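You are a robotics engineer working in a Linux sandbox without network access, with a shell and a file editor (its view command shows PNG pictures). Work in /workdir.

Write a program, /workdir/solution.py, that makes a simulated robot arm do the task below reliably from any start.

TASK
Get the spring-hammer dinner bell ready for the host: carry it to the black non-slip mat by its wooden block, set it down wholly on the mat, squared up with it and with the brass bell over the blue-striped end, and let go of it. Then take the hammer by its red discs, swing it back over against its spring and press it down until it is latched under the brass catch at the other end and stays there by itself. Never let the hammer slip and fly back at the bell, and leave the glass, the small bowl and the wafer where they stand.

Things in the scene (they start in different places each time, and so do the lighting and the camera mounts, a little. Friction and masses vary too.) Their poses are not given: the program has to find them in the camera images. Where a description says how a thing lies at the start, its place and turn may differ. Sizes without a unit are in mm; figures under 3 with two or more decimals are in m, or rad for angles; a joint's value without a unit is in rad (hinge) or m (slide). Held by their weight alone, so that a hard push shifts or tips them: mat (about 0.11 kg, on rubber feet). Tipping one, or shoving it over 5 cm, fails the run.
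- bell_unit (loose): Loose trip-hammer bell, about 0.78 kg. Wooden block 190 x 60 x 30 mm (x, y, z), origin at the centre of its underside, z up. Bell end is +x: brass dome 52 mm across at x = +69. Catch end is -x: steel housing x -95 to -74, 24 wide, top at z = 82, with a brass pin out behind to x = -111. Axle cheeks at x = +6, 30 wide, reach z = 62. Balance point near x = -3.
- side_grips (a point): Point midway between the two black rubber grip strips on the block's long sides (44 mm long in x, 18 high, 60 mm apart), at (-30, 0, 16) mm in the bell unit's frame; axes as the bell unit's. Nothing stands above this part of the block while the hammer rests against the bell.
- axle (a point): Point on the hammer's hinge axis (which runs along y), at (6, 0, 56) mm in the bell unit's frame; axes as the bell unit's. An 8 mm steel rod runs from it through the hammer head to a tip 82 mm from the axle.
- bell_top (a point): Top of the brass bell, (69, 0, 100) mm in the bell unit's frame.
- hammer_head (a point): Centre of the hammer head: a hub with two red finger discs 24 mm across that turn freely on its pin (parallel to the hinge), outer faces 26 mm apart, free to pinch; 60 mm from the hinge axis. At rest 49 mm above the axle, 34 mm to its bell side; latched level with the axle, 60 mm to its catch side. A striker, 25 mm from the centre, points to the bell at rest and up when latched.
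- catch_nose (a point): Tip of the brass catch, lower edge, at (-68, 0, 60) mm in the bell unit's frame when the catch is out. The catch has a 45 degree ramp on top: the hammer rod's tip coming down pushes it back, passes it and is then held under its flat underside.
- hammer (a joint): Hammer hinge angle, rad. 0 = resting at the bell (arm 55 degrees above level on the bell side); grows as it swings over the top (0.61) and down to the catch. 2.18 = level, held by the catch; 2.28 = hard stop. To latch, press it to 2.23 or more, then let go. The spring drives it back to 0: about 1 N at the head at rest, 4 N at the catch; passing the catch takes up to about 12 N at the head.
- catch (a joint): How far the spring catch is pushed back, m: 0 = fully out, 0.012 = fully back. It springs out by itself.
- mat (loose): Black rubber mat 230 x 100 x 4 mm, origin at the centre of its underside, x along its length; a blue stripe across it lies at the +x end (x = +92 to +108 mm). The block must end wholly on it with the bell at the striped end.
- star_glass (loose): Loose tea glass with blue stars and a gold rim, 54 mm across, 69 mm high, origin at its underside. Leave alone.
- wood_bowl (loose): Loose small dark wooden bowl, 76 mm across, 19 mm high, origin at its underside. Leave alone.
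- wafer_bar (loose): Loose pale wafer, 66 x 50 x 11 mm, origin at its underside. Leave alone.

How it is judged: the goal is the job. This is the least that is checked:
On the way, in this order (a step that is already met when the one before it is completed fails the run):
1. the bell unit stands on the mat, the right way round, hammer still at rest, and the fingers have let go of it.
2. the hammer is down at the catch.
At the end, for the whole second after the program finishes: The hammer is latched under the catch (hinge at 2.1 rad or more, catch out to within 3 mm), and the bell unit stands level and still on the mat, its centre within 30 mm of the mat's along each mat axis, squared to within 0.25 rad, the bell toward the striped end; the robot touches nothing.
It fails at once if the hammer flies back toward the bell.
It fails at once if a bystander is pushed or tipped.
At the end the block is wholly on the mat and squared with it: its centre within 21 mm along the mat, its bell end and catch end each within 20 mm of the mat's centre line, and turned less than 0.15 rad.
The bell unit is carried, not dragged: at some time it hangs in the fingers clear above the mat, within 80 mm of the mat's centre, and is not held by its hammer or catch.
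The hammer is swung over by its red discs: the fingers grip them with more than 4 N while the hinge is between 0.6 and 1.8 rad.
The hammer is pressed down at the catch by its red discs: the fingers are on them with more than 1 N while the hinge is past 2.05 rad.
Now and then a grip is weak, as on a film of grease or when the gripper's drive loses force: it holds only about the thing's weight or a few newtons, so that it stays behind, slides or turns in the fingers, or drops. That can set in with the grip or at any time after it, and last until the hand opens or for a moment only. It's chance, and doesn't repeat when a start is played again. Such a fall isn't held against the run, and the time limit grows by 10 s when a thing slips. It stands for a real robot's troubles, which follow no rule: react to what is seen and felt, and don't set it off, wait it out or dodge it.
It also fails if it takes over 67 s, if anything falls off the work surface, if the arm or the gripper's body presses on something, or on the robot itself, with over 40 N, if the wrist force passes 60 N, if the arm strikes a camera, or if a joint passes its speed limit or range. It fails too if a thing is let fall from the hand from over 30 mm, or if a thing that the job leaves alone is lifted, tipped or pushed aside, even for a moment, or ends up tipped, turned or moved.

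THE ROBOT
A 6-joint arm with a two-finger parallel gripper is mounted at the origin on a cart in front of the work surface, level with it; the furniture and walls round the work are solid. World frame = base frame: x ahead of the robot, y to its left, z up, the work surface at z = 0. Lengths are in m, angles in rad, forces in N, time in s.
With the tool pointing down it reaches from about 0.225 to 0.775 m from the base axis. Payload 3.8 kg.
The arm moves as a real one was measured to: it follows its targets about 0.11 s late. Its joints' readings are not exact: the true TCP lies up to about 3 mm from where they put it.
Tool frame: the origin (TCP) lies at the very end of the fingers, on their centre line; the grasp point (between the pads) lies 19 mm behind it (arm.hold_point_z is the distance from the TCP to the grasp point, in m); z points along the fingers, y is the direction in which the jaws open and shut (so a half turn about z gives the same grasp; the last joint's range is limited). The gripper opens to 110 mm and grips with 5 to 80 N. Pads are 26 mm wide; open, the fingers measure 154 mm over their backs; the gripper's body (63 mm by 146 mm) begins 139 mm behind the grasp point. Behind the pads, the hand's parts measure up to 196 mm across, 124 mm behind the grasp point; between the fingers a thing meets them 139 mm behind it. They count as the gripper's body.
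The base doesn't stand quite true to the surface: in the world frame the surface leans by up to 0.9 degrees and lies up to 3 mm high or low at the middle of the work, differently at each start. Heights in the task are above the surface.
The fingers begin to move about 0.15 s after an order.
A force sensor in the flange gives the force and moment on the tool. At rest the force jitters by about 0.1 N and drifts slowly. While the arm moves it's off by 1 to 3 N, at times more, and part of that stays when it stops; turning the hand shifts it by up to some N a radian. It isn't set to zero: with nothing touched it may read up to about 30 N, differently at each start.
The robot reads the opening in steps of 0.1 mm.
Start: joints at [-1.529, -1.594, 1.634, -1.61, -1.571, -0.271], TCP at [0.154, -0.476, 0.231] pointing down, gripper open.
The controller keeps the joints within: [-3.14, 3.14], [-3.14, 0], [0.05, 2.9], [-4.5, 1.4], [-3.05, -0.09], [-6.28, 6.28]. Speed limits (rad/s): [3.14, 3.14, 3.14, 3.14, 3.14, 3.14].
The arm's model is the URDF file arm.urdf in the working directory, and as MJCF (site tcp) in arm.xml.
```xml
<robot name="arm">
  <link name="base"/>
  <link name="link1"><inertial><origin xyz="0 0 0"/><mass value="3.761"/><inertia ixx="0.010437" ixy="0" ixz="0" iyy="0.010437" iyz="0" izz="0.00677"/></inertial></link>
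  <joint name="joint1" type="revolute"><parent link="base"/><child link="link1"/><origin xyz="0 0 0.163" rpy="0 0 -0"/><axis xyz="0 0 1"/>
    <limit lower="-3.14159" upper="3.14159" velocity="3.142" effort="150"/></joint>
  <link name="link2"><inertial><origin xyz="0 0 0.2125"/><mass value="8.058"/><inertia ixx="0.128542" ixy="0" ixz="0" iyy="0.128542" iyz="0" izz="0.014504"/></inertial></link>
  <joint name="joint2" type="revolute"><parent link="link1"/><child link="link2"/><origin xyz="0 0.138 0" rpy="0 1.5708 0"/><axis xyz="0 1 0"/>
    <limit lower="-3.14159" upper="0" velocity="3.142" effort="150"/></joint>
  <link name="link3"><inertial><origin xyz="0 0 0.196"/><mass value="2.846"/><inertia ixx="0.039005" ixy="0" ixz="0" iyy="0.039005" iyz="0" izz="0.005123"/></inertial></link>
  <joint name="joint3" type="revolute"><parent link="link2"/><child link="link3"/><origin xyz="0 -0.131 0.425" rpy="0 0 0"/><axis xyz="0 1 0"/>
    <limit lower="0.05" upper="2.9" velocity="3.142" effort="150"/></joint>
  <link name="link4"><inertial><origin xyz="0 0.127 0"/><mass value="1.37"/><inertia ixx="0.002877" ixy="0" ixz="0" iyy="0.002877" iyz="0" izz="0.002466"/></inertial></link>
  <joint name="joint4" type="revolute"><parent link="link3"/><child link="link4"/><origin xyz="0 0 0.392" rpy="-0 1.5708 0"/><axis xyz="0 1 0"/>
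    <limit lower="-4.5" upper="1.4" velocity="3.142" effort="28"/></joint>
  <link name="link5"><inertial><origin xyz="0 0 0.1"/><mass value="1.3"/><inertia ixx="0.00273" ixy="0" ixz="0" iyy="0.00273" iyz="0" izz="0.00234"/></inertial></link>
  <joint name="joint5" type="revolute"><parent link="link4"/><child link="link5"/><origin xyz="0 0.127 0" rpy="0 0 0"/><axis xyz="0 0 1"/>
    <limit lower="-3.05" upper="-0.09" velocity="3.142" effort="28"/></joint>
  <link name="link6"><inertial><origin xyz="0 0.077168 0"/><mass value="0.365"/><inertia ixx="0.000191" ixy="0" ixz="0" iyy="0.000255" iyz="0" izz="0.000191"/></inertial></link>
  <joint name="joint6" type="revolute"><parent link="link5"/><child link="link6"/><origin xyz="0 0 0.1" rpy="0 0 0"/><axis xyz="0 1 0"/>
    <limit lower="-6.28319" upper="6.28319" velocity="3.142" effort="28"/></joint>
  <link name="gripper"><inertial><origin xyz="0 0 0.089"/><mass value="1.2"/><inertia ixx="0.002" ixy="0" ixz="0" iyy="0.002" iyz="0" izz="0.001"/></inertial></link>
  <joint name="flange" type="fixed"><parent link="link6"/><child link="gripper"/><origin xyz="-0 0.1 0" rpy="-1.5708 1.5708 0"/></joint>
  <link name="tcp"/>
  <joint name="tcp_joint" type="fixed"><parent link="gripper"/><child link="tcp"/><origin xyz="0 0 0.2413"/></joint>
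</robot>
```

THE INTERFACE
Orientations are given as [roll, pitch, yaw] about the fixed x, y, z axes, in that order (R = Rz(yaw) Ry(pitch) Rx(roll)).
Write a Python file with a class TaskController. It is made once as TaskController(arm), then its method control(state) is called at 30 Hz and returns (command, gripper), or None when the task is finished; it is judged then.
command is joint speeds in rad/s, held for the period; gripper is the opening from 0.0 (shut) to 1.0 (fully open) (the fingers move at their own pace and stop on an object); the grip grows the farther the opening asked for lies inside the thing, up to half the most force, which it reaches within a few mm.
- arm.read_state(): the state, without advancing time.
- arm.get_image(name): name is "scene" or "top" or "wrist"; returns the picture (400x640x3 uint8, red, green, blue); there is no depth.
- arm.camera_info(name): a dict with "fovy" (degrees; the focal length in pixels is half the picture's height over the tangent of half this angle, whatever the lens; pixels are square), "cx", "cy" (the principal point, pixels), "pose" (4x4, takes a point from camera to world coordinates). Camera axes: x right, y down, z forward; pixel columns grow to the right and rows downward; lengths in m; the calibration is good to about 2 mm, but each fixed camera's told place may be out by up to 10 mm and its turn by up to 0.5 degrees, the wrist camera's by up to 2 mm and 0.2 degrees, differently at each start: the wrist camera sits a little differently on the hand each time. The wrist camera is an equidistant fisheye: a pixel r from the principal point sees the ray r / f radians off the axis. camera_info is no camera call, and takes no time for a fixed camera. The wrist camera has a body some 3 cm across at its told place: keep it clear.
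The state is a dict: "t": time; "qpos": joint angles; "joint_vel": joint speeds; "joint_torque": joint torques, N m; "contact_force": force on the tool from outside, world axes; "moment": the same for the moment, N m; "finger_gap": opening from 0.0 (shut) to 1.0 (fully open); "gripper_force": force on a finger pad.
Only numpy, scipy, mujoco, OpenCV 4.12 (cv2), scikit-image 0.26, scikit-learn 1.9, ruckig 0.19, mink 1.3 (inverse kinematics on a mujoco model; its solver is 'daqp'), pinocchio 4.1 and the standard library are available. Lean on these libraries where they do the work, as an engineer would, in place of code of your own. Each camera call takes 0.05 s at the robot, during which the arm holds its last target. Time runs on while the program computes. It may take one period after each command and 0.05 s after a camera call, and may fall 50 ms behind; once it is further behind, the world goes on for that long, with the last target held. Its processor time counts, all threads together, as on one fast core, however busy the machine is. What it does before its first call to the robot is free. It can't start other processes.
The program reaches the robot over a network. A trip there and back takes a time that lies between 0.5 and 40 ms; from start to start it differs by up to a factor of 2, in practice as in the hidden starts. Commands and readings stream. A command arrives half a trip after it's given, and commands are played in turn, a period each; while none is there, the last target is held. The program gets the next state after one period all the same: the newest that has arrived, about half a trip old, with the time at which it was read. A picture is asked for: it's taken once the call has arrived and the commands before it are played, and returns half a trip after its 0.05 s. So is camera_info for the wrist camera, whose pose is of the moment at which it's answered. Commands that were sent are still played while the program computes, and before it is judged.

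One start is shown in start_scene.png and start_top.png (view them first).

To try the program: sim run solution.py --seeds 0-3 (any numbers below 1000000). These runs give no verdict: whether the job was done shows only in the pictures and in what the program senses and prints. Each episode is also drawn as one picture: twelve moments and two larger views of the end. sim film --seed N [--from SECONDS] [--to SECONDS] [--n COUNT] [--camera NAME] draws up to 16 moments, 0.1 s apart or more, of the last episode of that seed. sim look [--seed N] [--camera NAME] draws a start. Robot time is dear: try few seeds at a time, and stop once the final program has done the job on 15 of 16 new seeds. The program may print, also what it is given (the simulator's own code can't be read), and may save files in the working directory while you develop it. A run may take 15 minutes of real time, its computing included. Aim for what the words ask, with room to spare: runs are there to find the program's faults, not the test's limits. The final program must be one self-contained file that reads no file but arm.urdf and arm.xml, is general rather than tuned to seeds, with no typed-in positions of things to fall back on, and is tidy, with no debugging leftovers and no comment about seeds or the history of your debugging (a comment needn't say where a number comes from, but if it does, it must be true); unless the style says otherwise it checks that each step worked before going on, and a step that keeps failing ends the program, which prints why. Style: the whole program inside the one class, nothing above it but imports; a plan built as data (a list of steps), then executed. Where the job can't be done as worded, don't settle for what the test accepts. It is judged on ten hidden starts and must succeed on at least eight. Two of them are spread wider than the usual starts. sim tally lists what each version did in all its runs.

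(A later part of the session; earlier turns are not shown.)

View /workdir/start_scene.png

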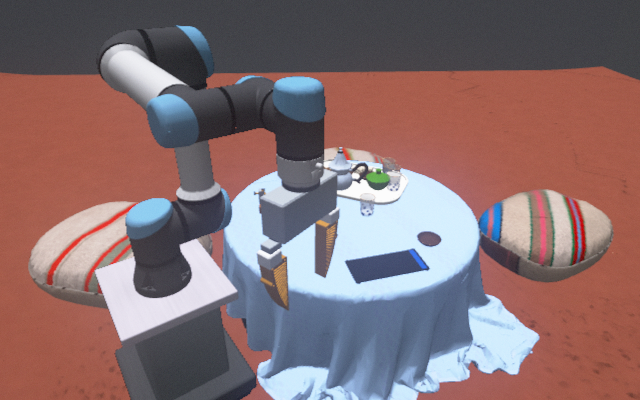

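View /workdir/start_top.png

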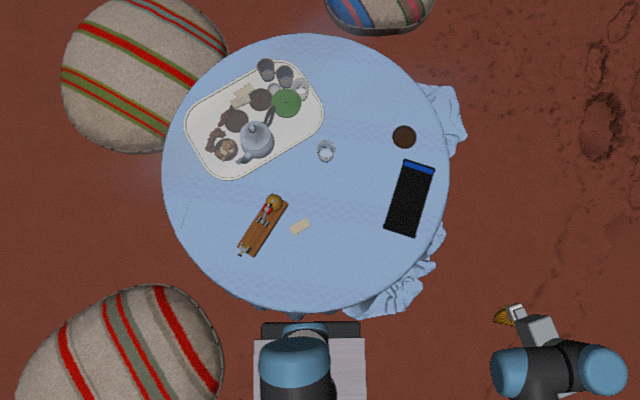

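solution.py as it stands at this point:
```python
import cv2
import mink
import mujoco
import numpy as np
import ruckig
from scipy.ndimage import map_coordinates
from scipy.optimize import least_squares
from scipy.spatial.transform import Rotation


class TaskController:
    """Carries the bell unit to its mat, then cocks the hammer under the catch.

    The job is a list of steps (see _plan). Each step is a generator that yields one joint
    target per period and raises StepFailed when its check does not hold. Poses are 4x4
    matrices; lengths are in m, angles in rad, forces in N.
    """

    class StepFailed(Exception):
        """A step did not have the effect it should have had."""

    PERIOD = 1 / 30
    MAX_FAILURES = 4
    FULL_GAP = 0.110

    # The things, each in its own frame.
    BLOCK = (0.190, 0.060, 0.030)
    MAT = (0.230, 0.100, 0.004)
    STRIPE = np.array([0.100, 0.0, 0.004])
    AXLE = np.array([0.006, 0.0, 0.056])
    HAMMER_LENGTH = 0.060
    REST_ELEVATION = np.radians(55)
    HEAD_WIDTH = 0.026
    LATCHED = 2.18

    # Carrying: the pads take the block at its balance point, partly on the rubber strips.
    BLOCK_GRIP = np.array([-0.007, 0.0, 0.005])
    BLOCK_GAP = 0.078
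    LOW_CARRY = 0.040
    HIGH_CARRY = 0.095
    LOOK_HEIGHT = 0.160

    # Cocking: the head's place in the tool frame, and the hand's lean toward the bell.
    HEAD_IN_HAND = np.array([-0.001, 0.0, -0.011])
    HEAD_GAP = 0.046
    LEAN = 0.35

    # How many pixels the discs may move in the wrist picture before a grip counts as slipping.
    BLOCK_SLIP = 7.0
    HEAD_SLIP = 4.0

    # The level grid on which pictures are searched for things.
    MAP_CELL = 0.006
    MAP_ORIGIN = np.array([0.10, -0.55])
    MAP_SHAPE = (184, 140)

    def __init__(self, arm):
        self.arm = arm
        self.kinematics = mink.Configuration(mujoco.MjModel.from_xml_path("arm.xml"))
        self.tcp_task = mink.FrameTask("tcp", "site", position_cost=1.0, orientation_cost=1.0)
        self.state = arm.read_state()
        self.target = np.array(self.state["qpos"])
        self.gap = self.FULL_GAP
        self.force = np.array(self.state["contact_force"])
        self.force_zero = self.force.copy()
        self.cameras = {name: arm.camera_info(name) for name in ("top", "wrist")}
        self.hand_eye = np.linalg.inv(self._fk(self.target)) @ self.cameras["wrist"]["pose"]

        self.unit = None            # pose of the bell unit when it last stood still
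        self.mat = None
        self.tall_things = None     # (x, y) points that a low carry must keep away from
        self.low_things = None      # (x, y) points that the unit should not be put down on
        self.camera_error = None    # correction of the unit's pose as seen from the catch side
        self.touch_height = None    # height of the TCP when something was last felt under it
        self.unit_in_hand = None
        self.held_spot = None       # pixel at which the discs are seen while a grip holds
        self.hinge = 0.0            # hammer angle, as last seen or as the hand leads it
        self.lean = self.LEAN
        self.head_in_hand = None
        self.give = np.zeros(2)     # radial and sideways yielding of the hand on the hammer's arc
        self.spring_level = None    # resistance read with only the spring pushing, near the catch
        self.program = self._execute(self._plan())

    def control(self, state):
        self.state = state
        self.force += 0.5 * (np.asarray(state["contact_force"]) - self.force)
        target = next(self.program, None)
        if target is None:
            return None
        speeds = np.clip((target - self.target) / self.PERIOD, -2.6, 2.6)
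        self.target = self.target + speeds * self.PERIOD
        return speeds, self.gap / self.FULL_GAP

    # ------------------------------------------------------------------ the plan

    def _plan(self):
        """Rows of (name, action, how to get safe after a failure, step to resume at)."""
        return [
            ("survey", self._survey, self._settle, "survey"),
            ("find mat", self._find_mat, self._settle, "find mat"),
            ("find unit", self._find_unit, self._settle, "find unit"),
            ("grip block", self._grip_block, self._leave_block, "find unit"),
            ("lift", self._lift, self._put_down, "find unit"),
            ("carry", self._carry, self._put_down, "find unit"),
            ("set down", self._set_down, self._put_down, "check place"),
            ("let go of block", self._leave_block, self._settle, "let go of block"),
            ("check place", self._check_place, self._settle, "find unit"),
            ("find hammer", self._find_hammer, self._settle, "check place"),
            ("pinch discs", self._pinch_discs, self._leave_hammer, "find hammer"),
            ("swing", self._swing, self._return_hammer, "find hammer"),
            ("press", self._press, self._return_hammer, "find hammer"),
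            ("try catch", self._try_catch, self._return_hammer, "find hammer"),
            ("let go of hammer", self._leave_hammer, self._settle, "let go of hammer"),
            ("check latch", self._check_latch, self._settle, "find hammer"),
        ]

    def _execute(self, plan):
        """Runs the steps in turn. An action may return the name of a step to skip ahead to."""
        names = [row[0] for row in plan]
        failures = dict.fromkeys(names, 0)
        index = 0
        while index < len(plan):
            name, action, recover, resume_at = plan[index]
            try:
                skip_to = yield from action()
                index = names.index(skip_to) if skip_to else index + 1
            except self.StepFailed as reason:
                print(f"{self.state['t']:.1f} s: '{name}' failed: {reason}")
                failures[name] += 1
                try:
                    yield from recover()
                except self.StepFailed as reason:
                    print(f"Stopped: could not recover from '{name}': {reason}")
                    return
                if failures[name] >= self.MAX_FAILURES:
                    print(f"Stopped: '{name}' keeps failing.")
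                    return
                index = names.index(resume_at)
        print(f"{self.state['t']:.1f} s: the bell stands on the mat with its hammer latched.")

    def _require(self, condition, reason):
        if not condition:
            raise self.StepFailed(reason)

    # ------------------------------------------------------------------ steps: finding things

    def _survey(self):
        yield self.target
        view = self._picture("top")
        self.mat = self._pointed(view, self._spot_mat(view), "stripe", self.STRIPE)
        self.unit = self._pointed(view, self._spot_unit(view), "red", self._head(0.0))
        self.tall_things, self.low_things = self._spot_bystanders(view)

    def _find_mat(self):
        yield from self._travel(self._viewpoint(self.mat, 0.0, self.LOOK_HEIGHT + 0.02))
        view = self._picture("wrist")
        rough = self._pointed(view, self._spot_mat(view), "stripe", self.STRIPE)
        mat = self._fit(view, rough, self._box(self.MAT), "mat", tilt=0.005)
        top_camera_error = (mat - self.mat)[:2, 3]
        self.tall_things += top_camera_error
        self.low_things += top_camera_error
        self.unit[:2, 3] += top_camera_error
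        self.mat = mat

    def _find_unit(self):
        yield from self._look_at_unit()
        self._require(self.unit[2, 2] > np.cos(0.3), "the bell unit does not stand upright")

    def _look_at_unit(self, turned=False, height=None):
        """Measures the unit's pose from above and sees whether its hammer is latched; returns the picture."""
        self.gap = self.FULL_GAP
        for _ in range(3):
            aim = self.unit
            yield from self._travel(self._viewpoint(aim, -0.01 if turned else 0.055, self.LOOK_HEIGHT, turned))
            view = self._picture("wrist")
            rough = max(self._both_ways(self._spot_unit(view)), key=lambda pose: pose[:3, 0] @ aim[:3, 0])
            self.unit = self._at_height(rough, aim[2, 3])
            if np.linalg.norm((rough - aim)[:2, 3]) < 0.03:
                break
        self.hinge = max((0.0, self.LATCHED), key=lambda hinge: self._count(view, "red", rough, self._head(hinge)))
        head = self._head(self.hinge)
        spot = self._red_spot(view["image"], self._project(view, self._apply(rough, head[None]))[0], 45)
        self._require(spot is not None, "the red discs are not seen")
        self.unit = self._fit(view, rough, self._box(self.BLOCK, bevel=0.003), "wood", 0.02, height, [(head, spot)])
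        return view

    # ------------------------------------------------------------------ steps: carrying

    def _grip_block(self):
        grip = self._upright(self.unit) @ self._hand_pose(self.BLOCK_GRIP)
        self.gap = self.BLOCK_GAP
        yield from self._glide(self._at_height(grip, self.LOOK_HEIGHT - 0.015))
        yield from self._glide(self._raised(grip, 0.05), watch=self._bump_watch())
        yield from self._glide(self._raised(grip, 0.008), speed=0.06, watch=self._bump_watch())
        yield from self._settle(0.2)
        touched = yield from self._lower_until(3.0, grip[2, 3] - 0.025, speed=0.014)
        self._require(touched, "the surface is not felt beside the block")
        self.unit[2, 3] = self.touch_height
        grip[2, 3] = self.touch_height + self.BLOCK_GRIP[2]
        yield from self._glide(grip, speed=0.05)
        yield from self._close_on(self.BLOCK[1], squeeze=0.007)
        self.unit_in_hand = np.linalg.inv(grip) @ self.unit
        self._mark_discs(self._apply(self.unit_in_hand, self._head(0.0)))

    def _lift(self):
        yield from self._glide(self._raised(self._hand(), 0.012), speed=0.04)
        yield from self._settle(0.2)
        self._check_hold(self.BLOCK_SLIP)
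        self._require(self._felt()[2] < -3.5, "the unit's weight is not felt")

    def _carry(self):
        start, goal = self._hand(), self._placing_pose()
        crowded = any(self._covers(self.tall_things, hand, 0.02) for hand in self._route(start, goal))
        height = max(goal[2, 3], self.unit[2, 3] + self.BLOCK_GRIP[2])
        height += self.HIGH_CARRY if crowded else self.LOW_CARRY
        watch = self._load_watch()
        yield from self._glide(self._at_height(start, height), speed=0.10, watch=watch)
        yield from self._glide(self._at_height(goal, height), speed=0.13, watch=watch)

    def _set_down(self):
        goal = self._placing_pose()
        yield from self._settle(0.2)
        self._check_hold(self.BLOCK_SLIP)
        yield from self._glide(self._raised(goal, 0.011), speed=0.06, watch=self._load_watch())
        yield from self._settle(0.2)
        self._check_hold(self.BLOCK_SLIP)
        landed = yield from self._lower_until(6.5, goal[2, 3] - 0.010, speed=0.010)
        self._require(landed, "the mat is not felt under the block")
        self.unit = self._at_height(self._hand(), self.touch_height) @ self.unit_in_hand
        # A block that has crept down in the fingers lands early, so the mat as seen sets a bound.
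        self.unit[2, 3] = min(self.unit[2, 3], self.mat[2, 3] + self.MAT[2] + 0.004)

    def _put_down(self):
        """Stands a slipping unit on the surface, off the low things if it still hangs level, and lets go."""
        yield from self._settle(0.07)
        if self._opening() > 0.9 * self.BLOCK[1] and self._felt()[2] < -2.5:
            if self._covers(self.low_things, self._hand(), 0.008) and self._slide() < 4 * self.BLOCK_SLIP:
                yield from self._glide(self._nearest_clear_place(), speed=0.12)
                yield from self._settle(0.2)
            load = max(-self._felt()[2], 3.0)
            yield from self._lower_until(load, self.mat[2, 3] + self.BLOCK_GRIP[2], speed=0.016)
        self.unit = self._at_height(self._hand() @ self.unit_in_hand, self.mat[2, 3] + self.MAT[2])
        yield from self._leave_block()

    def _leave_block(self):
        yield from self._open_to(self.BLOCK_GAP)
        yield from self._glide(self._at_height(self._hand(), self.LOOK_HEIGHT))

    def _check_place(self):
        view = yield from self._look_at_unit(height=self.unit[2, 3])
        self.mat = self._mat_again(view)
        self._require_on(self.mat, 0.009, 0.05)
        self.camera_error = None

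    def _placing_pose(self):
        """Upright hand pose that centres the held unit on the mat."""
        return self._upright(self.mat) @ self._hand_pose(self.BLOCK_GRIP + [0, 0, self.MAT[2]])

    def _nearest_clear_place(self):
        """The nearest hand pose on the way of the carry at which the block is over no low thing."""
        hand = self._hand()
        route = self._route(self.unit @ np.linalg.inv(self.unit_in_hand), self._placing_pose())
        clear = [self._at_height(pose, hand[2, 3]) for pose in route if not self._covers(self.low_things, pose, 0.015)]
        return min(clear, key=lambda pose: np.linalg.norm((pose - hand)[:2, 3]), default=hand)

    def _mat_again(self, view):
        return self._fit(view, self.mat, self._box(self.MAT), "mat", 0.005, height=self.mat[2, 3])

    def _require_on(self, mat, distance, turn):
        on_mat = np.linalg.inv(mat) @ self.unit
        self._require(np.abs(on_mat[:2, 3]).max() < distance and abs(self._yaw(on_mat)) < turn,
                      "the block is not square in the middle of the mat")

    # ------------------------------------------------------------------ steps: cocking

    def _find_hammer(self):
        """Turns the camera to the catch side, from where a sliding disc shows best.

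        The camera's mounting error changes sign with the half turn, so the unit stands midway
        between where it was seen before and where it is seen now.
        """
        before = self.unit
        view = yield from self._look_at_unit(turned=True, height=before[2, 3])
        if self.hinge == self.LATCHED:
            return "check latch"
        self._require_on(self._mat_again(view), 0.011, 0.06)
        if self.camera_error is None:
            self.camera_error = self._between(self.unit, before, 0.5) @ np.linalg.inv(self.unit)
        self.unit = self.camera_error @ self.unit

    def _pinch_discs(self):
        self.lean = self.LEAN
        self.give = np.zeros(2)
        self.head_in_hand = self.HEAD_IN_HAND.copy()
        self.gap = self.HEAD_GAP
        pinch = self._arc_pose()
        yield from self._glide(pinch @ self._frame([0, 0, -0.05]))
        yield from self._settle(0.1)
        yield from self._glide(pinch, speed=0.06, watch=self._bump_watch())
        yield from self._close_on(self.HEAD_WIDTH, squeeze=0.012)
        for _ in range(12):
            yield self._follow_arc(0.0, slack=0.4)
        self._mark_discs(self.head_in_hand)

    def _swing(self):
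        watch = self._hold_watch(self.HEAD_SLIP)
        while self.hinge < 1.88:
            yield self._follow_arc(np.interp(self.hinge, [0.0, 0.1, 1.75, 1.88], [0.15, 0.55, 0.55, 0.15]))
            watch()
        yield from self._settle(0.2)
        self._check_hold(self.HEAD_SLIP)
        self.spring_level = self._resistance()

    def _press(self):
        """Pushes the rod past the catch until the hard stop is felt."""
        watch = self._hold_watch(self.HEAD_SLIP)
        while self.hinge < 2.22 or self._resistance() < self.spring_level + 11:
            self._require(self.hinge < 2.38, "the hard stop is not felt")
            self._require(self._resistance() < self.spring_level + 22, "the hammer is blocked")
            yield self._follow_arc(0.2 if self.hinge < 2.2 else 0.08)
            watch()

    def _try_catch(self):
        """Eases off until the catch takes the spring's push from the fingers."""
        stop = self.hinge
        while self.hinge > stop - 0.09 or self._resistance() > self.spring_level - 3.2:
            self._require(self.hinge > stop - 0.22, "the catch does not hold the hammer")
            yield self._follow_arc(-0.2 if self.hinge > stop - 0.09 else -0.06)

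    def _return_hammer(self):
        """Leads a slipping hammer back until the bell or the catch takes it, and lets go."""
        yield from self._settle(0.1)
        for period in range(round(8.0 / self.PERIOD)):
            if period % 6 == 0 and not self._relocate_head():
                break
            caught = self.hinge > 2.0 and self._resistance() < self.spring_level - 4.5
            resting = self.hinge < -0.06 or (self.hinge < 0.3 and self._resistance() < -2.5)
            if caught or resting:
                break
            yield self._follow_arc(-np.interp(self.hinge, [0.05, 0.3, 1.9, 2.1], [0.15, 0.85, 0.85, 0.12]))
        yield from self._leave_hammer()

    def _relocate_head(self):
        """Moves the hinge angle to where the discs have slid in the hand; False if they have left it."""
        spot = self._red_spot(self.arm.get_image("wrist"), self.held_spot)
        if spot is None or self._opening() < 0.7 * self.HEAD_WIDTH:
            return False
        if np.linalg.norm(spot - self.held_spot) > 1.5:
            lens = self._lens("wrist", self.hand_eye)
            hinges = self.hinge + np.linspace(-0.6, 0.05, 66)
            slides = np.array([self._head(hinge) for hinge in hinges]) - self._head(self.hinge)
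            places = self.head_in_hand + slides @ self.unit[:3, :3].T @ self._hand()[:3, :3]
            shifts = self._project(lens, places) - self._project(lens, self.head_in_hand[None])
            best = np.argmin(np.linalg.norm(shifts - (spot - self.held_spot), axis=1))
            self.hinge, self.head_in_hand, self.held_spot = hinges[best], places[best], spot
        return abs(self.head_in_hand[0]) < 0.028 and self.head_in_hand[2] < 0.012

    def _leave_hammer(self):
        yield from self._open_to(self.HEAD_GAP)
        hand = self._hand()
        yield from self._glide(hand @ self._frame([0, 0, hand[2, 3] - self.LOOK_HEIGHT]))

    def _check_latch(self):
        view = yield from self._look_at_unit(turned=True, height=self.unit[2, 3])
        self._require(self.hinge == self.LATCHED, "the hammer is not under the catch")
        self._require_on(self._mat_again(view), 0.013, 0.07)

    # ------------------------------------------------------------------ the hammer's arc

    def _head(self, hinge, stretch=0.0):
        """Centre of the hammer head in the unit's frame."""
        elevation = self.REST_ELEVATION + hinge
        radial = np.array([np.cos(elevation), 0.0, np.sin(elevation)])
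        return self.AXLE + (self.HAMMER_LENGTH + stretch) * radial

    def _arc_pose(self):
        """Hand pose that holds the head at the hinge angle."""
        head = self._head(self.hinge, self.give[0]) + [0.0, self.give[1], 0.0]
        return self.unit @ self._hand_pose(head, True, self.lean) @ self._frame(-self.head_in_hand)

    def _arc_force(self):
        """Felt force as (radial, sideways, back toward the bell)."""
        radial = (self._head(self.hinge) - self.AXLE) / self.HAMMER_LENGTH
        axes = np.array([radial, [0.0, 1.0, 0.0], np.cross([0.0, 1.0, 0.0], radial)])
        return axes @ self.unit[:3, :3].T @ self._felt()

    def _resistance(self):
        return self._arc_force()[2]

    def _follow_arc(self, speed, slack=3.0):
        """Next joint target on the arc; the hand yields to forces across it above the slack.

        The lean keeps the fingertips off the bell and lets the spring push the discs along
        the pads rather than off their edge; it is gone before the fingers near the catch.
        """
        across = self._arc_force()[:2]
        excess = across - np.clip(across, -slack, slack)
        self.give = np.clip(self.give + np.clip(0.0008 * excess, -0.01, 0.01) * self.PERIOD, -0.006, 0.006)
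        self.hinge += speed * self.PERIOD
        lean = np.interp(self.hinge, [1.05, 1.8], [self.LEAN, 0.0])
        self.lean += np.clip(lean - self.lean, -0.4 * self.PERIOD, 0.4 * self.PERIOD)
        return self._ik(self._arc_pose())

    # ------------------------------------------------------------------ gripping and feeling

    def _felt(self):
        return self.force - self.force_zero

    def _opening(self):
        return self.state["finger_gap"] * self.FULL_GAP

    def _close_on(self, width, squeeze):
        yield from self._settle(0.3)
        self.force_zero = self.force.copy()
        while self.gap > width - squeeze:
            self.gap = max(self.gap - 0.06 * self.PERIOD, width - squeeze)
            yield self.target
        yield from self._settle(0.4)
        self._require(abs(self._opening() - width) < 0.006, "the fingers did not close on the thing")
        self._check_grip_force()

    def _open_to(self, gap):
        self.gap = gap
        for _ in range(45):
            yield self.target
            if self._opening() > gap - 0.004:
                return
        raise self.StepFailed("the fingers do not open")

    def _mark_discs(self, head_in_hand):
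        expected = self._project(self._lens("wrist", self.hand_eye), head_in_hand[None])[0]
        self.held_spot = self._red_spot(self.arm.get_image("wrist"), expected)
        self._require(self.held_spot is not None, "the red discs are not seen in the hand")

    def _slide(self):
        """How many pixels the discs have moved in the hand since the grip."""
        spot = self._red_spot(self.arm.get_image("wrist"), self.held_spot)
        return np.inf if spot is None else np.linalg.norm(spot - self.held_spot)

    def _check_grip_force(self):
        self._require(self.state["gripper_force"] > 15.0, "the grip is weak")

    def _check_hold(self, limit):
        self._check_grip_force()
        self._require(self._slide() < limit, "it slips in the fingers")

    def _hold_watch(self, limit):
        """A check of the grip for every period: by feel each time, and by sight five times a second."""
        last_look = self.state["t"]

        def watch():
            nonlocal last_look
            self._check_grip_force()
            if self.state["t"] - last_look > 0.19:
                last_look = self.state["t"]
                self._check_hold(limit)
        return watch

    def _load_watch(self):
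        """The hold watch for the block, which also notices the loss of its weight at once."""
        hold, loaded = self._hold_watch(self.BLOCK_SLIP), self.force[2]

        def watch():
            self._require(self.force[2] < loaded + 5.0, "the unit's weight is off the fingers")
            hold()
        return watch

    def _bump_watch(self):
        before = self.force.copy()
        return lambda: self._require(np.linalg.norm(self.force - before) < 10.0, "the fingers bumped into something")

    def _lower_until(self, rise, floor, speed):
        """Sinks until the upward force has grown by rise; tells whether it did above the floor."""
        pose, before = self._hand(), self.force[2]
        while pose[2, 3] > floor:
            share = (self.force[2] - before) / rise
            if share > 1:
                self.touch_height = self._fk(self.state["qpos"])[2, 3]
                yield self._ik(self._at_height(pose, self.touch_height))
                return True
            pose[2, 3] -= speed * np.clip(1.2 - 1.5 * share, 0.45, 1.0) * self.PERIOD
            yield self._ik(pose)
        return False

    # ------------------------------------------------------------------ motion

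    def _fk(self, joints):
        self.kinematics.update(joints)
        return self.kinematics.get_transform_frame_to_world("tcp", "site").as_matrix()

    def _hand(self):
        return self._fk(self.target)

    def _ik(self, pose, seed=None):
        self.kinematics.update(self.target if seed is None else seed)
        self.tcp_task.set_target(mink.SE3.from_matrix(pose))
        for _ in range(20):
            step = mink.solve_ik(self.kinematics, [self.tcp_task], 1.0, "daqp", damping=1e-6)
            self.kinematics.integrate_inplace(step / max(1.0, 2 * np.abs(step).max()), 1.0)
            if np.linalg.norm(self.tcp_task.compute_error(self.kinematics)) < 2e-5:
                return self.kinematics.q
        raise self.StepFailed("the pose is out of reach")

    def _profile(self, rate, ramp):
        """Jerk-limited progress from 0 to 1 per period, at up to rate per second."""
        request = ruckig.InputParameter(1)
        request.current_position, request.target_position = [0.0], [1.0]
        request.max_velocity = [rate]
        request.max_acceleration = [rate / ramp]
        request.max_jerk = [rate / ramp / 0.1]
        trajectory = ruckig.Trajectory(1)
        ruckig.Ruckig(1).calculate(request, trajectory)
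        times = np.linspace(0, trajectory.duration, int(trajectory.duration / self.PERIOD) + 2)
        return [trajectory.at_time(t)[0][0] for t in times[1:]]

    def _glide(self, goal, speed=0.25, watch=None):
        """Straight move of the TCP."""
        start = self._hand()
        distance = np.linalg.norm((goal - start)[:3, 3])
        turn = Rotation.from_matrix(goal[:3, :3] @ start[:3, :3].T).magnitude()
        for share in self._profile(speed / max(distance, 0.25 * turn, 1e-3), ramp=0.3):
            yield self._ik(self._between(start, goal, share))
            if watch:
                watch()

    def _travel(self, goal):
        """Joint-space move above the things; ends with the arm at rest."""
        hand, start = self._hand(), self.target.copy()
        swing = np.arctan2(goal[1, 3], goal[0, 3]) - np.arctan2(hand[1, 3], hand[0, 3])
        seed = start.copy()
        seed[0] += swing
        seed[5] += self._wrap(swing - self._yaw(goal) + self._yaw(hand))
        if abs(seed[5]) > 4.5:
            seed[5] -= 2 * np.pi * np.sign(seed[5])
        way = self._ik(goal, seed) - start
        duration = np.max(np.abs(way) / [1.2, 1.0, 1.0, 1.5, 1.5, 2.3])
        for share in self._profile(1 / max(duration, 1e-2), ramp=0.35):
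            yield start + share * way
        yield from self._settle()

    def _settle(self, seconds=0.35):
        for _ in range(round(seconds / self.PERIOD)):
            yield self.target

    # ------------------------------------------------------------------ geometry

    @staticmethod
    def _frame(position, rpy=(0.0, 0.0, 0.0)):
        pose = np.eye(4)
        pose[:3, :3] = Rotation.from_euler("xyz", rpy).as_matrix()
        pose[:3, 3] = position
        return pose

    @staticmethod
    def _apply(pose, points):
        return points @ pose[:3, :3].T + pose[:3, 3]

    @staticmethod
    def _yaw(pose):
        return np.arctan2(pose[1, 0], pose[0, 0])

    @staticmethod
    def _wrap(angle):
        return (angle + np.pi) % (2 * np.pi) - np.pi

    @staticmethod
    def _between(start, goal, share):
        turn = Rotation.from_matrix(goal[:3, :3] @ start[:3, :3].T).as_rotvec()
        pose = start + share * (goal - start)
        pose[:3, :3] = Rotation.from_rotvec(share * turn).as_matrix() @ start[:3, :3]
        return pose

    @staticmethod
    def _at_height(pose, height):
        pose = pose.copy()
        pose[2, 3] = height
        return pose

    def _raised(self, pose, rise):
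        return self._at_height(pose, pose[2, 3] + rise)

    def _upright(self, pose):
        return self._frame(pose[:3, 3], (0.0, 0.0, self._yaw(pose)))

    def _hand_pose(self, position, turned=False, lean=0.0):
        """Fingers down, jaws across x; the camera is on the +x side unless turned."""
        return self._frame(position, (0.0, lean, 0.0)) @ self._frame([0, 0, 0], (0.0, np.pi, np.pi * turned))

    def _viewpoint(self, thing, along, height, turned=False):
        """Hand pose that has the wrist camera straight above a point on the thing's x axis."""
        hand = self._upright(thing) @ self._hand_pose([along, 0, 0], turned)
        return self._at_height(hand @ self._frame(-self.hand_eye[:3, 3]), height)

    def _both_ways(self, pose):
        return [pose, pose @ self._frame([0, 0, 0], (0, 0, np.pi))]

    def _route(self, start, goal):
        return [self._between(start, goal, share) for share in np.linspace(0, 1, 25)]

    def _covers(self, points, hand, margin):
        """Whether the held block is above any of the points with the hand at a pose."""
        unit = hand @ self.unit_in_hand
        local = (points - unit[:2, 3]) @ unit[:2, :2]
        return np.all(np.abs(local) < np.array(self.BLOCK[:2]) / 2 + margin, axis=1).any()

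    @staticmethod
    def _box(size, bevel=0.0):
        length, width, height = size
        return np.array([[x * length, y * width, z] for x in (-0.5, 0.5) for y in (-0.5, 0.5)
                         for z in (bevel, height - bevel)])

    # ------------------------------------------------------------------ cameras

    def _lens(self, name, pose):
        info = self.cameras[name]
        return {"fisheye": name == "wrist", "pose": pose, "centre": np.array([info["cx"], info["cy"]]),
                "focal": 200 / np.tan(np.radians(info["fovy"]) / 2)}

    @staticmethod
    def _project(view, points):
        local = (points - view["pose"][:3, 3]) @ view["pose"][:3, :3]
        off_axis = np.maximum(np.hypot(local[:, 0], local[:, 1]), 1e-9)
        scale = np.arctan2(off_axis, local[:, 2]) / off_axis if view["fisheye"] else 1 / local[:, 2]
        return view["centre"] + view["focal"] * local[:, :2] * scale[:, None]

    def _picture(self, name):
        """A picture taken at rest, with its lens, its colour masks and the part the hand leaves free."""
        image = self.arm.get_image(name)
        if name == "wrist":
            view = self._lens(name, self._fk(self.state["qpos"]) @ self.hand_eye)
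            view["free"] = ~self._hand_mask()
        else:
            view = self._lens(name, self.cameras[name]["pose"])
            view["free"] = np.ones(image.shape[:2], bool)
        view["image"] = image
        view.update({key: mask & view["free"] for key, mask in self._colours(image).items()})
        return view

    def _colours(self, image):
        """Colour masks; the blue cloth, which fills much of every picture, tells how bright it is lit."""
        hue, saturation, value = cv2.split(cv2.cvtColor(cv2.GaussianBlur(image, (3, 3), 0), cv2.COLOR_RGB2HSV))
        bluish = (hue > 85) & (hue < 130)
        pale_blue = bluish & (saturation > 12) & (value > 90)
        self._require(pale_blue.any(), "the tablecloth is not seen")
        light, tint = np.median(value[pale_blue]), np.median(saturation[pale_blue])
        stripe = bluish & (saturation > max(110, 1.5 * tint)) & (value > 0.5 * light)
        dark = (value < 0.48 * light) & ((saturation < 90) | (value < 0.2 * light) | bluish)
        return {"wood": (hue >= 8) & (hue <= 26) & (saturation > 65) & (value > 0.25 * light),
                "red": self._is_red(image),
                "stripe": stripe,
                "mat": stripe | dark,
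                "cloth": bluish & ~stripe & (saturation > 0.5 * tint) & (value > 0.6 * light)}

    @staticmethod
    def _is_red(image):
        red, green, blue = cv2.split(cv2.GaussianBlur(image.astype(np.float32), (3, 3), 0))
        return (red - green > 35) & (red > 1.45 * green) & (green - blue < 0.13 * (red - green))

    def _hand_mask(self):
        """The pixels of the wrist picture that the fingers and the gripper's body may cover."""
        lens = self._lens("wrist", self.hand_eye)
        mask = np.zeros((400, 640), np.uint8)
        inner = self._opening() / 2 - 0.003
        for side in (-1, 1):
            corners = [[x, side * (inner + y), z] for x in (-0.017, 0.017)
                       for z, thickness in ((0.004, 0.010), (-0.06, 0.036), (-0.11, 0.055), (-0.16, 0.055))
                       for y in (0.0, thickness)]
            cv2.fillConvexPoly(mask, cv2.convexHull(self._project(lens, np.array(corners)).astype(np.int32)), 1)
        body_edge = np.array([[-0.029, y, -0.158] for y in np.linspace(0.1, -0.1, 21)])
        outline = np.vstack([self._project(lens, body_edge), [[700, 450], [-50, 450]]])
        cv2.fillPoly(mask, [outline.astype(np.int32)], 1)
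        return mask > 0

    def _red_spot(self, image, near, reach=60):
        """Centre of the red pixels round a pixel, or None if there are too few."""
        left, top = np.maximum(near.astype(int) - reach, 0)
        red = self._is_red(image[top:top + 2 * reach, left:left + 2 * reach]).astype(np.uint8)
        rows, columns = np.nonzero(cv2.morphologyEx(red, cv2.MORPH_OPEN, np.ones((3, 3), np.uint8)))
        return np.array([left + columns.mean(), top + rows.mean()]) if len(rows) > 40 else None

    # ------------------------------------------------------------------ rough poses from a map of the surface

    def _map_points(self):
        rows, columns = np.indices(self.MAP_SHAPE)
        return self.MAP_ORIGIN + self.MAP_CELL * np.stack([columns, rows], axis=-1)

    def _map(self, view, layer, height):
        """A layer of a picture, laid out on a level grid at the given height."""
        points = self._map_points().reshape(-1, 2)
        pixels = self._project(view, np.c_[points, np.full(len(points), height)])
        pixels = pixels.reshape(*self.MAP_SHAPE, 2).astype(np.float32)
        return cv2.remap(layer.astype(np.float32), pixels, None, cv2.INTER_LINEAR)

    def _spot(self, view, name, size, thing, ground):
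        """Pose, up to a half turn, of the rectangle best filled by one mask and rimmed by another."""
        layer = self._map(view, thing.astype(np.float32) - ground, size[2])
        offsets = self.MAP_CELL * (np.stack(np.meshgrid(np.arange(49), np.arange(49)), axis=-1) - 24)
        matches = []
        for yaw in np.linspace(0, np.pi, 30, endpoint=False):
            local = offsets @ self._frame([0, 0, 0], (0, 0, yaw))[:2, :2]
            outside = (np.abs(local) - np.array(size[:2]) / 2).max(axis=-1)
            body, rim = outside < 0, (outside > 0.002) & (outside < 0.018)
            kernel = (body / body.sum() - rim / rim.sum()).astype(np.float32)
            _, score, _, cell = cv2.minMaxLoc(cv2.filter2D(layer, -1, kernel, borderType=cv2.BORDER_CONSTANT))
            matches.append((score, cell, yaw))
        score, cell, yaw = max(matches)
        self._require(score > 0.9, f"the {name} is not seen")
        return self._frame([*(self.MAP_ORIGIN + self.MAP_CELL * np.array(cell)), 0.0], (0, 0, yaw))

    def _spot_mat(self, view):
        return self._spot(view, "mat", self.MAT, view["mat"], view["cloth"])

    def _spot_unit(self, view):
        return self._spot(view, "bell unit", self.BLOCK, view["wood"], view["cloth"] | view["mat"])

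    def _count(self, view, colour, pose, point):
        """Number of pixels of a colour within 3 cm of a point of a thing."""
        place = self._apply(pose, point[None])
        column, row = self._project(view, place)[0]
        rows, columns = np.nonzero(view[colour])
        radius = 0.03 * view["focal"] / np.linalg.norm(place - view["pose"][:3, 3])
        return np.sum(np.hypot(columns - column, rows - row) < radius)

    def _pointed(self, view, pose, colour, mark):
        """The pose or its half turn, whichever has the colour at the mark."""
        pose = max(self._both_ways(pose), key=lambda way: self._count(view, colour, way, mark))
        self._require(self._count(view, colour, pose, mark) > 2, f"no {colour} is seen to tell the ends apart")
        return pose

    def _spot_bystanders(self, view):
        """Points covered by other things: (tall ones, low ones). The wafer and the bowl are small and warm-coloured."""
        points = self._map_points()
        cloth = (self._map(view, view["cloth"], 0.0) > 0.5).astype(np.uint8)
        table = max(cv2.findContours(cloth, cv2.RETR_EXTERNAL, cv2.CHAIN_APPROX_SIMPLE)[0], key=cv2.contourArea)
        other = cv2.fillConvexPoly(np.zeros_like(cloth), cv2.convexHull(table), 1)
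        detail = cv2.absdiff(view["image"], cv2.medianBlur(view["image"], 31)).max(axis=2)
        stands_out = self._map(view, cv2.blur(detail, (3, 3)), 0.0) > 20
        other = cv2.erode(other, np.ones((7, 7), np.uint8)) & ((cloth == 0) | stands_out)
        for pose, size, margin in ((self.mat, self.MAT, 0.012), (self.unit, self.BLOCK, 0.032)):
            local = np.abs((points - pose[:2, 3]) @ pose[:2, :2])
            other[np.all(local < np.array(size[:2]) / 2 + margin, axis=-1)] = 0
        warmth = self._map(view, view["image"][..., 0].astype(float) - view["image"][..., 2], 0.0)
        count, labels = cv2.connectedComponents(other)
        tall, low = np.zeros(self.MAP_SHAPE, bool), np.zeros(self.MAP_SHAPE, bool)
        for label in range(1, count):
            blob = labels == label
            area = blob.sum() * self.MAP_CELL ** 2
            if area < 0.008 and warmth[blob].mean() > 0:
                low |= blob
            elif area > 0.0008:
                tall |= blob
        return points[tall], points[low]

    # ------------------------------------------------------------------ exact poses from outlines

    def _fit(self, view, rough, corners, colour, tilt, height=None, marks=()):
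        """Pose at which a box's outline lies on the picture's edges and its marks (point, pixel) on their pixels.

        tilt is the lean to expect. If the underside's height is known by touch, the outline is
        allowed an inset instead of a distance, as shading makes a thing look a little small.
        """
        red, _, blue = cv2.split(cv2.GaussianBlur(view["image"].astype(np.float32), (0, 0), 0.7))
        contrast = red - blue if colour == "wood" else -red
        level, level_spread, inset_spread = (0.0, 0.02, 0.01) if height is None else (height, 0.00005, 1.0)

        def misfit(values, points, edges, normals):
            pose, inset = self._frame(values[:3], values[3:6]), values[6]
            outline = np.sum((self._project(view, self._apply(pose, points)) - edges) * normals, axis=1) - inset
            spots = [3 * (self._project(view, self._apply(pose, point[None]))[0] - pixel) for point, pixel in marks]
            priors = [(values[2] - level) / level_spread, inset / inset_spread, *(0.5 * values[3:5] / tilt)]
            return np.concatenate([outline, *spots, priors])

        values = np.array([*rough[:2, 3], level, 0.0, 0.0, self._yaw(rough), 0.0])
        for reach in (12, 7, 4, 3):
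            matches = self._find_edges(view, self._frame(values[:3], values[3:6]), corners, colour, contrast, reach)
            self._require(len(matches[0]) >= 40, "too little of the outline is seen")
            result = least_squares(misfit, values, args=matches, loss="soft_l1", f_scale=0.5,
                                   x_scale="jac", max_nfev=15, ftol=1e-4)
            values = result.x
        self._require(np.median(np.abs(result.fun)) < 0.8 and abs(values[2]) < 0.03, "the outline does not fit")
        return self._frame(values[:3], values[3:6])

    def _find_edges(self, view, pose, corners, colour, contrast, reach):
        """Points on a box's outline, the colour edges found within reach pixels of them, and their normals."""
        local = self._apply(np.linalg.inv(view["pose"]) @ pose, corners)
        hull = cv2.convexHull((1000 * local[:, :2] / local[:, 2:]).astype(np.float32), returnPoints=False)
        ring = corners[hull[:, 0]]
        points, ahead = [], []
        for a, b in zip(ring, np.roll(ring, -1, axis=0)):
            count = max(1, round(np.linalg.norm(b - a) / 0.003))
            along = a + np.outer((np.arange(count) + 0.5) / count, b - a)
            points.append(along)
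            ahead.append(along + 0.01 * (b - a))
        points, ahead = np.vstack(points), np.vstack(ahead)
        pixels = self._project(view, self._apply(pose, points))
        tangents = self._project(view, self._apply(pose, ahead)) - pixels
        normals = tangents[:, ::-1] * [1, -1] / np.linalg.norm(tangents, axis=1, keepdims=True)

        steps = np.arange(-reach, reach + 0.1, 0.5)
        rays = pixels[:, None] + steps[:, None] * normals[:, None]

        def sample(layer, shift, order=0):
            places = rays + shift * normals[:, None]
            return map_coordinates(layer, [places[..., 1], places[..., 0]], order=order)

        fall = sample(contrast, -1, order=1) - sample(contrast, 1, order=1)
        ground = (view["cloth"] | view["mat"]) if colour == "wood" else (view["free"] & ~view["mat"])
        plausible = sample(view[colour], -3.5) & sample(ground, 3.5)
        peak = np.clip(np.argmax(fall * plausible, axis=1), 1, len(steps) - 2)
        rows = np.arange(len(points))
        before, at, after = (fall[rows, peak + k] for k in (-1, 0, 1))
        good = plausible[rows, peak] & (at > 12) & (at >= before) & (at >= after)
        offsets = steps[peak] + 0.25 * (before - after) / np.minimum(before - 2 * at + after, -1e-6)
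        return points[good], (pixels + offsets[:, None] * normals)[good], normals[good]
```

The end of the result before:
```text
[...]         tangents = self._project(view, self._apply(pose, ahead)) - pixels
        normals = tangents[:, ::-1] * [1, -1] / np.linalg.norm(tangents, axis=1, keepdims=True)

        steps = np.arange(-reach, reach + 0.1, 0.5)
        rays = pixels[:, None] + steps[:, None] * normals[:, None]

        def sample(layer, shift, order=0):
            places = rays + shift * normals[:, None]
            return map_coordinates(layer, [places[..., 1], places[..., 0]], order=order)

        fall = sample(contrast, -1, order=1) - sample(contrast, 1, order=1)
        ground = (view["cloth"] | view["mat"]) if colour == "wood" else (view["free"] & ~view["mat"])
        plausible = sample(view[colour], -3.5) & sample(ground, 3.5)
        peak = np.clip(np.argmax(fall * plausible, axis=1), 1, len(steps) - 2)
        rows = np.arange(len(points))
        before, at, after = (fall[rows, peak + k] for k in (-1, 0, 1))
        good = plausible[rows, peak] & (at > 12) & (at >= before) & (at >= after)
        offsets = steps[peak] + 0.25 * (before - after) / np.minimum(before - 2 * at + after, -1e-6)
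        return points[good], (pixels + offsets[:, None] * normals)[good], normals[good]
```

```bash
cd /workdir; python - <<'E'
exec(open('edlib.py').read())
rep('''        tilt is the lean to expect. If the underside's height is known by touch, the outline is
        allowed an inset instead of a distance, as shading makes a thing look a little small.''','''        tilt is the lean to expect. Shading makes a thing look a little small, so if the height of
        its underside is given, an inset of the outline is fitted in place of that height.''')
save()
E
sed -n 305,540p solution.py; sim run solution.py --seeds 100-107
```

```text
    def _swing(self):
        watch = self._hold_watch(self.HEAD_SLIP)
        while self.hinge < 1.88:
            yield self._follow_arc(np.interp(self.hinge, [0.0, 0.1, 1.75, 1.88], [0.15, 0.55, 0.55, 0.15]))
            watch()
        yield from self._settle(0.2)
        self._check_hold(self.HEAD_SLIP)
        self.spring_level = self._resistance()

    def _press(self):
        """Pushes the rod past the catch until the hard stop is felt."""
        watch = self._hold_watch(self.HEAD_SLIP)
        while self.hinge < 2.22 or self._resistance() < self.spring_level + 11:
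            self._require(self.hinge < 2.38, "the hard stop is not felt")
            self._require(self._resistance() < self.spring_level + 22, "the hammer is blocked")
            yield self._follow_arc(0.2 if self.hinge < 2.2 else 0.08)
            watch()

    def _try_catch(self):
        """Eases off until the catch takes the spring's push from the fingers."""
        stop = self.hinge
        while self.hinge > stop - 0.09 or self._resistance() > self.spring_level - 3.2:
            self._require(self.hinge > stop - 0.22, "the catch does not hold the hammer")
            yield self._follow_arc(-0.2 if self.hinge > stop - 0.09 else -0.06)

    def _return_hammer(self):
        """Leads a slipping hammer back until the bell or the catch takes it, and lets go."""
        yield from self._settle(0.1)
        for period in range(round(8.0 / self.PERIOD)):
            if period % 6 == 0 and not self._relocate_head():
                break
            caught = self.hinge > 2.0 and self._resistance() < self.spring_level - 4.5
            resting = self.hinge < -0.06 or (self.hinge < 0.3 and self._resistance() < -2.5)
            if caught or resting:
                break
            yield self._follow_arc(-np.interp(self.hinge, [0.05, 0.3, 1.9, 2.1], [0.15, 0.85, 0.85, 0.12]))
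        yield from self._leave_hammer()

    def _relocate_head(self):
        """Moves the hinge angle to where the discs have slid in the hand; False if they have left it."""
        spot = self._red_spot(self.arm.get_image("wrist"), self.held_spot)
        if spot is None or self._opening() < 0.7 * self.HEAD_WIDTH:
            return False
        if np.linalg.norm(spot - self.held_spot) > 1.5:
            lens = self._lens("wrist", self.hand_eye)
            hinges = self.hinge + np.linspace(-0.6, 0.05, 66)
            slides = np.array([self._head(hinge) for hinge in hinges]) - self._head(self.hinge)
            places = self.head_in_hand + slides @ self.unit[:3, :3].T @ self._hand()[:3, :3]
            shifts = self._project(lens, places) - self._project(lens, self.head_in_hand[None])
            best = np.argmin(np.linalg.norm(shifts - (spot - self.held_spot), axis=1))
            self.hinge, self.head_in_hand, self.held_spot = hinges[best], places[best], spot
        return abs(self.head_in_hand[0]) < 0.028 and self.head_in_hand[2] < 0.012

    def _leave_hammer(self):
        yield from self._open_to(self.HEAD_GAP)
        hand = self._hand()
        yield from self._glide(hand @ self._frame([0, 0, hand[2, 3] - self.LOOK_HEIGHT]))

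    def _check_latch(self):
        view = yield from self._look_at_unit(turned=True, height=self.unit[2, 3])
        self._require(self.hinge == self.LATCHED, "the hammer is not under the catch")
        self._require_on(self._mat_again(view), 0.013, 0.07)

    # ------------------------------------------------------------------ the hammer's arc

    def _head(self, hinge, stretch=0.0):
        """Centre of the hammer head in the unit's frame."""
        elevation = self.REST_ELEVATION + hinge
        radial = np.array([np.cos(elevation), 0.0, np.sin(elevation)])
        return self.AXLE + (self.HAMMER_LENGTH + stretch) * radial

    def _arc_pose(self):
        """Hand pose that holds the head at the hinge angle."""
        head = self._head(self.hinge, self.give[0]) + [0.0, self.give[1], 0.0]
        return self.unit @ self._hand_pose(head, True, self.lean) @ self._frame(-self.head_in_hand)

    def _arc_force(self):
        """Felt force as (radial, sideways, back toward the bell)."""
        radial = (self._head(self.hinge) - self.AXLE) / self.HAMMER_LENGTH
        axes = np.array([radial, [0.0, 1.0, 0.0], np.cross([0.0, 1.0, 0.0], radial)])
        return axes @ self.unit[:3, :3].T @ self._felt()

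    def _resistance(self):
        return self._arc_force()[2]

    def _follow_arc(self, speed, slack=3.0):
        """Next joint target on the arc; the hand yields to forces across it above the slack.

        The lean keeps the fingertips off the bell and lets the spring push the discs along
        the pads rather than off their edge; it is gone before the fingers near the catch.
        """
        across = self._arc_force()[:2]
        excess = across - np.clip(across, -slack, slack)
        self.give = np.clip(self.give + np.clip(0.0008 * excess, -0.01, 0.01) * self.PERIOD, -0.006, 0.006)
        self.hinge += speed * self.PERIOD
        lean = np.interp(self.hinge, [1.05, 1.8], [self.LEAN, 0.0])
        self.lean += np.clip(lean - self.lean, -0.4 * self.PERIOD, 0.4 * self.PERIOD)
        return self._ik(self._arc_pose())

    # ------------------------------------------------------------------ gripping and feeling

    def _felt(self):
        return self.force - self.force_zero

    def _opening(self):
        return self.state["finger_gap"] * self.FULL_GAP

    def _close_on(self, width, squeeze):
        yield from self._settle(0.3)
        self.force_zero = self.force.copy()
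        while self.gap > width - squeeze:
            self.gap = max(self.gap - 0.06 * self.PERIOD, width - squeeze)
            yield self.target
        yield from self._settle(0.4)
        self._require(abs(self._opening() - width) < 0.006, "the fingers did not close on the thing")
        self._check_grip_force()

    def _open_to(self, gap):
        self.gap = gap
        for _ in range(45):
            yield self.target
            if self._opening() > gap - 0.004:
                return
        raise self.StepFailed("the fingers do not open")

    def _mark_discs(self, head_in_hand):
        expected = self._project(self._lens("wrist", self.hand_eye), head_in_hand[None])[0]
        self.held_spot = self._red_spot(self.arm.get_image("wrist"), expected)
        self._require(self.held_spot is not None, "the red discs are not seen in the hand")

    def _slide(self):
        """How many pixels the discs have moved in the hand since the grip."""
        spot = self._red_spot(self.arm.get_image("wrist"), self.held_spot)
        return np.inf if spot is None else np.linalg.norm(spot - self.held_spot)

    def _check_grip_force(self):
        self._require(self.state["gripper_force"] > 15.0, "the grip is weak")

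    def _check_hold(self, limit):
        self._check_grip_force()
        self._require(self._slide() < limit, "it slips in the fingers")

    def _hold_watch(self, limit):
        """A check of the grip for every period: by feel each time, and by sight five times a second."""
        last_look = self.state["t"]

        def watch():
            nonlocal last_look
            self._check_grip_force()
            if self.state["t"] - last_look > 0.19:
                last_look = self.state["t"]
                self._check_hold(limit)
        return watch

    def _load_watch(self):
        """The hold watch for the block, which also notices the loss of its weight at once."""
        hold, loaded = self._hold_watch(self.BLOCK_SLIP), self.force[2]

        def watch():
            self._require(self.force[2] < loaded + 5.0, "the unit's weight is off the fingers")
            hold()
        return watch

    def _bump_watch(self):
        before = self.force.copy()
        return lambda: self._require(np.linalg.norm(self.force - before) < 10.0, "the fingers bumped into something")

    def _lower_until(self, rise, floor, speed):
        """Sinks until the upward force has grown by rise; tells whether it did above the floor."""
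        pose, before = self._hand(), self.force[2]
        while pose[2, 3] > floor:
            share = (self.force[2] - before) / rise
            if share > 1:
                self.touch_height = self._fk(self.state["qpos"])[2, 3]
                yield self._ik(self._at_height(pose, self.touch_height))
                return True
            pose[2, 3] -= speed * np.clip(1.2 - 1.5 * share, 0.45, 1.0) * self.PERIOD
            yield self._ik(pose)
        return False

    # ------------------------------------------------------------------ motion

    def _fk(self, joints):
        self.kinematics.update(joints)
        return self.kinematics.get_transform_frame_to_world("tcp", "site").as_matrix()

    def _hand(self):
        return self._fk(self.target)

    def _ik(self, pose, seed=None):
        self.kinematics.update(self.target if seed is None else seed)
        self.tcp_task.set_target(mink.SE3.from_matrix(pose))
        for _ in range(20):
            step = mink.solve_ik(self.kinematics, [self.tcp_task], 1.0, "daqp", damping=1e-6)
            self.kinematics.integrate_inplace(step / max(1.0, 2 * np.abs(step).max()), 1.0)
            if np.linalg.norm(self.tcp_task.compute_error(self.kinematics)) < 2e-5:
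                return self.kinematics.q
        raise self.StepFailed("the pose is out of reach")

    def _profile(self, rate, ramp):
        """Jerk-limited progress from 0 to 1 per period, at up to rate per second."""
        request = ruckig.InputParameter(1)
        request.current_position, request.target_position = [0.0], [1.0]
        request.max_velocity = [rate]
        request.max_acceleration = [rate / ramp]
        request.max_jerk = [rate / ramp / 0.1]
        trajectory = ruckig.Trajectory(1)
        ruckig.Ruckig(1).calculate(request, trajectory)
        times = np.linspace(0, trajectory.duration, int(trajectory.duration / self.PERIOD) + 2)
        return [trajectory.at_time(t)[0][0] for t in times[1:]]

    def _glide(self, goal, speed=0.25, watch=None):
        """Straight move of the TCP."""
        start = self._hand()
        distance = np.linalg.norm((goal - start)[:3, 3])
        turn = Rotation.from_matrix(goal[:3, :3] @ start[:3, :3].T).magnitude()
        for share in self._profile(speed / max(distance, 0.25 * turn, 1e-3), ramp=0.3):
            yield self._ik(self._between(start, goal, share))
            if watch:
                watch()

    def _travel(self, goal):
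        """Joint-space move above the things; ends with the arm at rest."""
        hand, start = self._hand(), self.target.copy()
        swing = np.arctan2(goal[1, 3], goal[0, 3]) - np.arctan2(hand[1, 3], hand[0, 3])
        seed = start.copy()
        seed[0] += swing
        seed[5] += self._wrap(swing - self._yaw(goal) + self._yaw(hand))
        if abs(seed[5]) > 4.5:
            seed[5] -= 2 * np.pi * np.sign(seed[5])
        way = self._ik(goal, seed) - start
        duration = np.max(np.abs(way) / [1.2, 1.0, 1.0, 1.5, 1.5, 2.3])
        for share in self._profile(1 / max(duration, 1e-2), ramp=0.35):
            yield start + share * way
        yield from self._settle()

seed 100: ran (41.43 s, 0.88 s of it while the program computed)
  peaks (forces smoothed over 0.04 s; joint_speed as a share of its limit): {'wrist_N': 16.11, 'joint_speed': 0.73}
  printed:
    40.0 s: the bell stands on the mat with its hammer latched.
seed 101: ran (39.29 s, 1.04 s of it while the program computed)
  peaks (forces smoothed over 0.04 s; joint_speed as a share of its limit): {'wrist_N': 19.34, 'joint_speed': 0.72}
  printed:
    37.8 s: the bell stands on the mat with its hammer latched.
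seed 102: ran (48.73 s, 1.04 s of it while the program computed)
  peaks (forces smoothed over 0.04 s; joint_speed as a share of its limit): {'wrist_N': 16.35, 'joint_speed': 0.72}
  printed:
    10.0 s: 'lift' failed: it slips in the fingers
    47.3 s: the bell stands on the mat with its hammer latched.
seed 103: ran (39.2 s, 1.09 s of it while the program computed)
  peaks (forces smoothed over 0.04 s; joint_speed as a share of its limit): {'wrist_N': 15.96, 'joint_speed': 0.73}
  printed:
    37.8 s: the bell stands on the mat with its hammer latched.
seed 104: ran (38.82 s, 0.94 s of it while the program computed)
  peaks (forces smoothed over 0.04 s; joint_speed as a share of its limit): {'wrist_N': 17.11, 'joint_speed': 0.72}
  printed:
    37.3 s: the bell stands on the mat with its hammer latched.
seed 105: ran (41.8 s, 0.93 s of it while the program computed)
  peaks (forces smoothed over 0.04 s; joint_speed as a share of its limit): {'wrist_N': 16.31, 'joint_speed': 0.72}
  printed:
    40.3 s: the bell stands on the mat with its hammer latched.
seed 106: ran (39.08 s, 0.83 s of it while the program computed)
  peaks (forces smoothed over 0.04 s; joint_speed as a share of its limit): {'wrist_N': 18.15, 'joint_speed': 0.72}
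  printed:
    37.6 s: the bell stands on the mat with its hammer latched.
seed 107: ran (41.48 s, 0.89 s of it while the program computed)
  peaks (forces smoothed over 0.04 s; joint_speed as a share of its limit): {'wrist_N': 17.54, 'joint_speed': 0.72}
  printed:
    39.9 s: the bell stands on the mat with its hammer latched.
seed 100 drawn, picture: /workdir/pics/film_29_100.png
seed 101 drawn, picture: /workdir/pics/film_29_101.png
seed 102 drawn, picture: /workdir/pics/film_29_102.png
seed 103 drawn, picture: /workdir/pics/film_29_103.png
seed 104 drawn, picture: /workdir/pics/film_29_104.png
seed 105 drawn, picture: /workdir/pics/film_29_105.png
seed 106 drawn, picture: /workdir/pics/film_29_106.png
seed 107 drawn, picture: /workdir/pics/film_29_107.png
8 run
```

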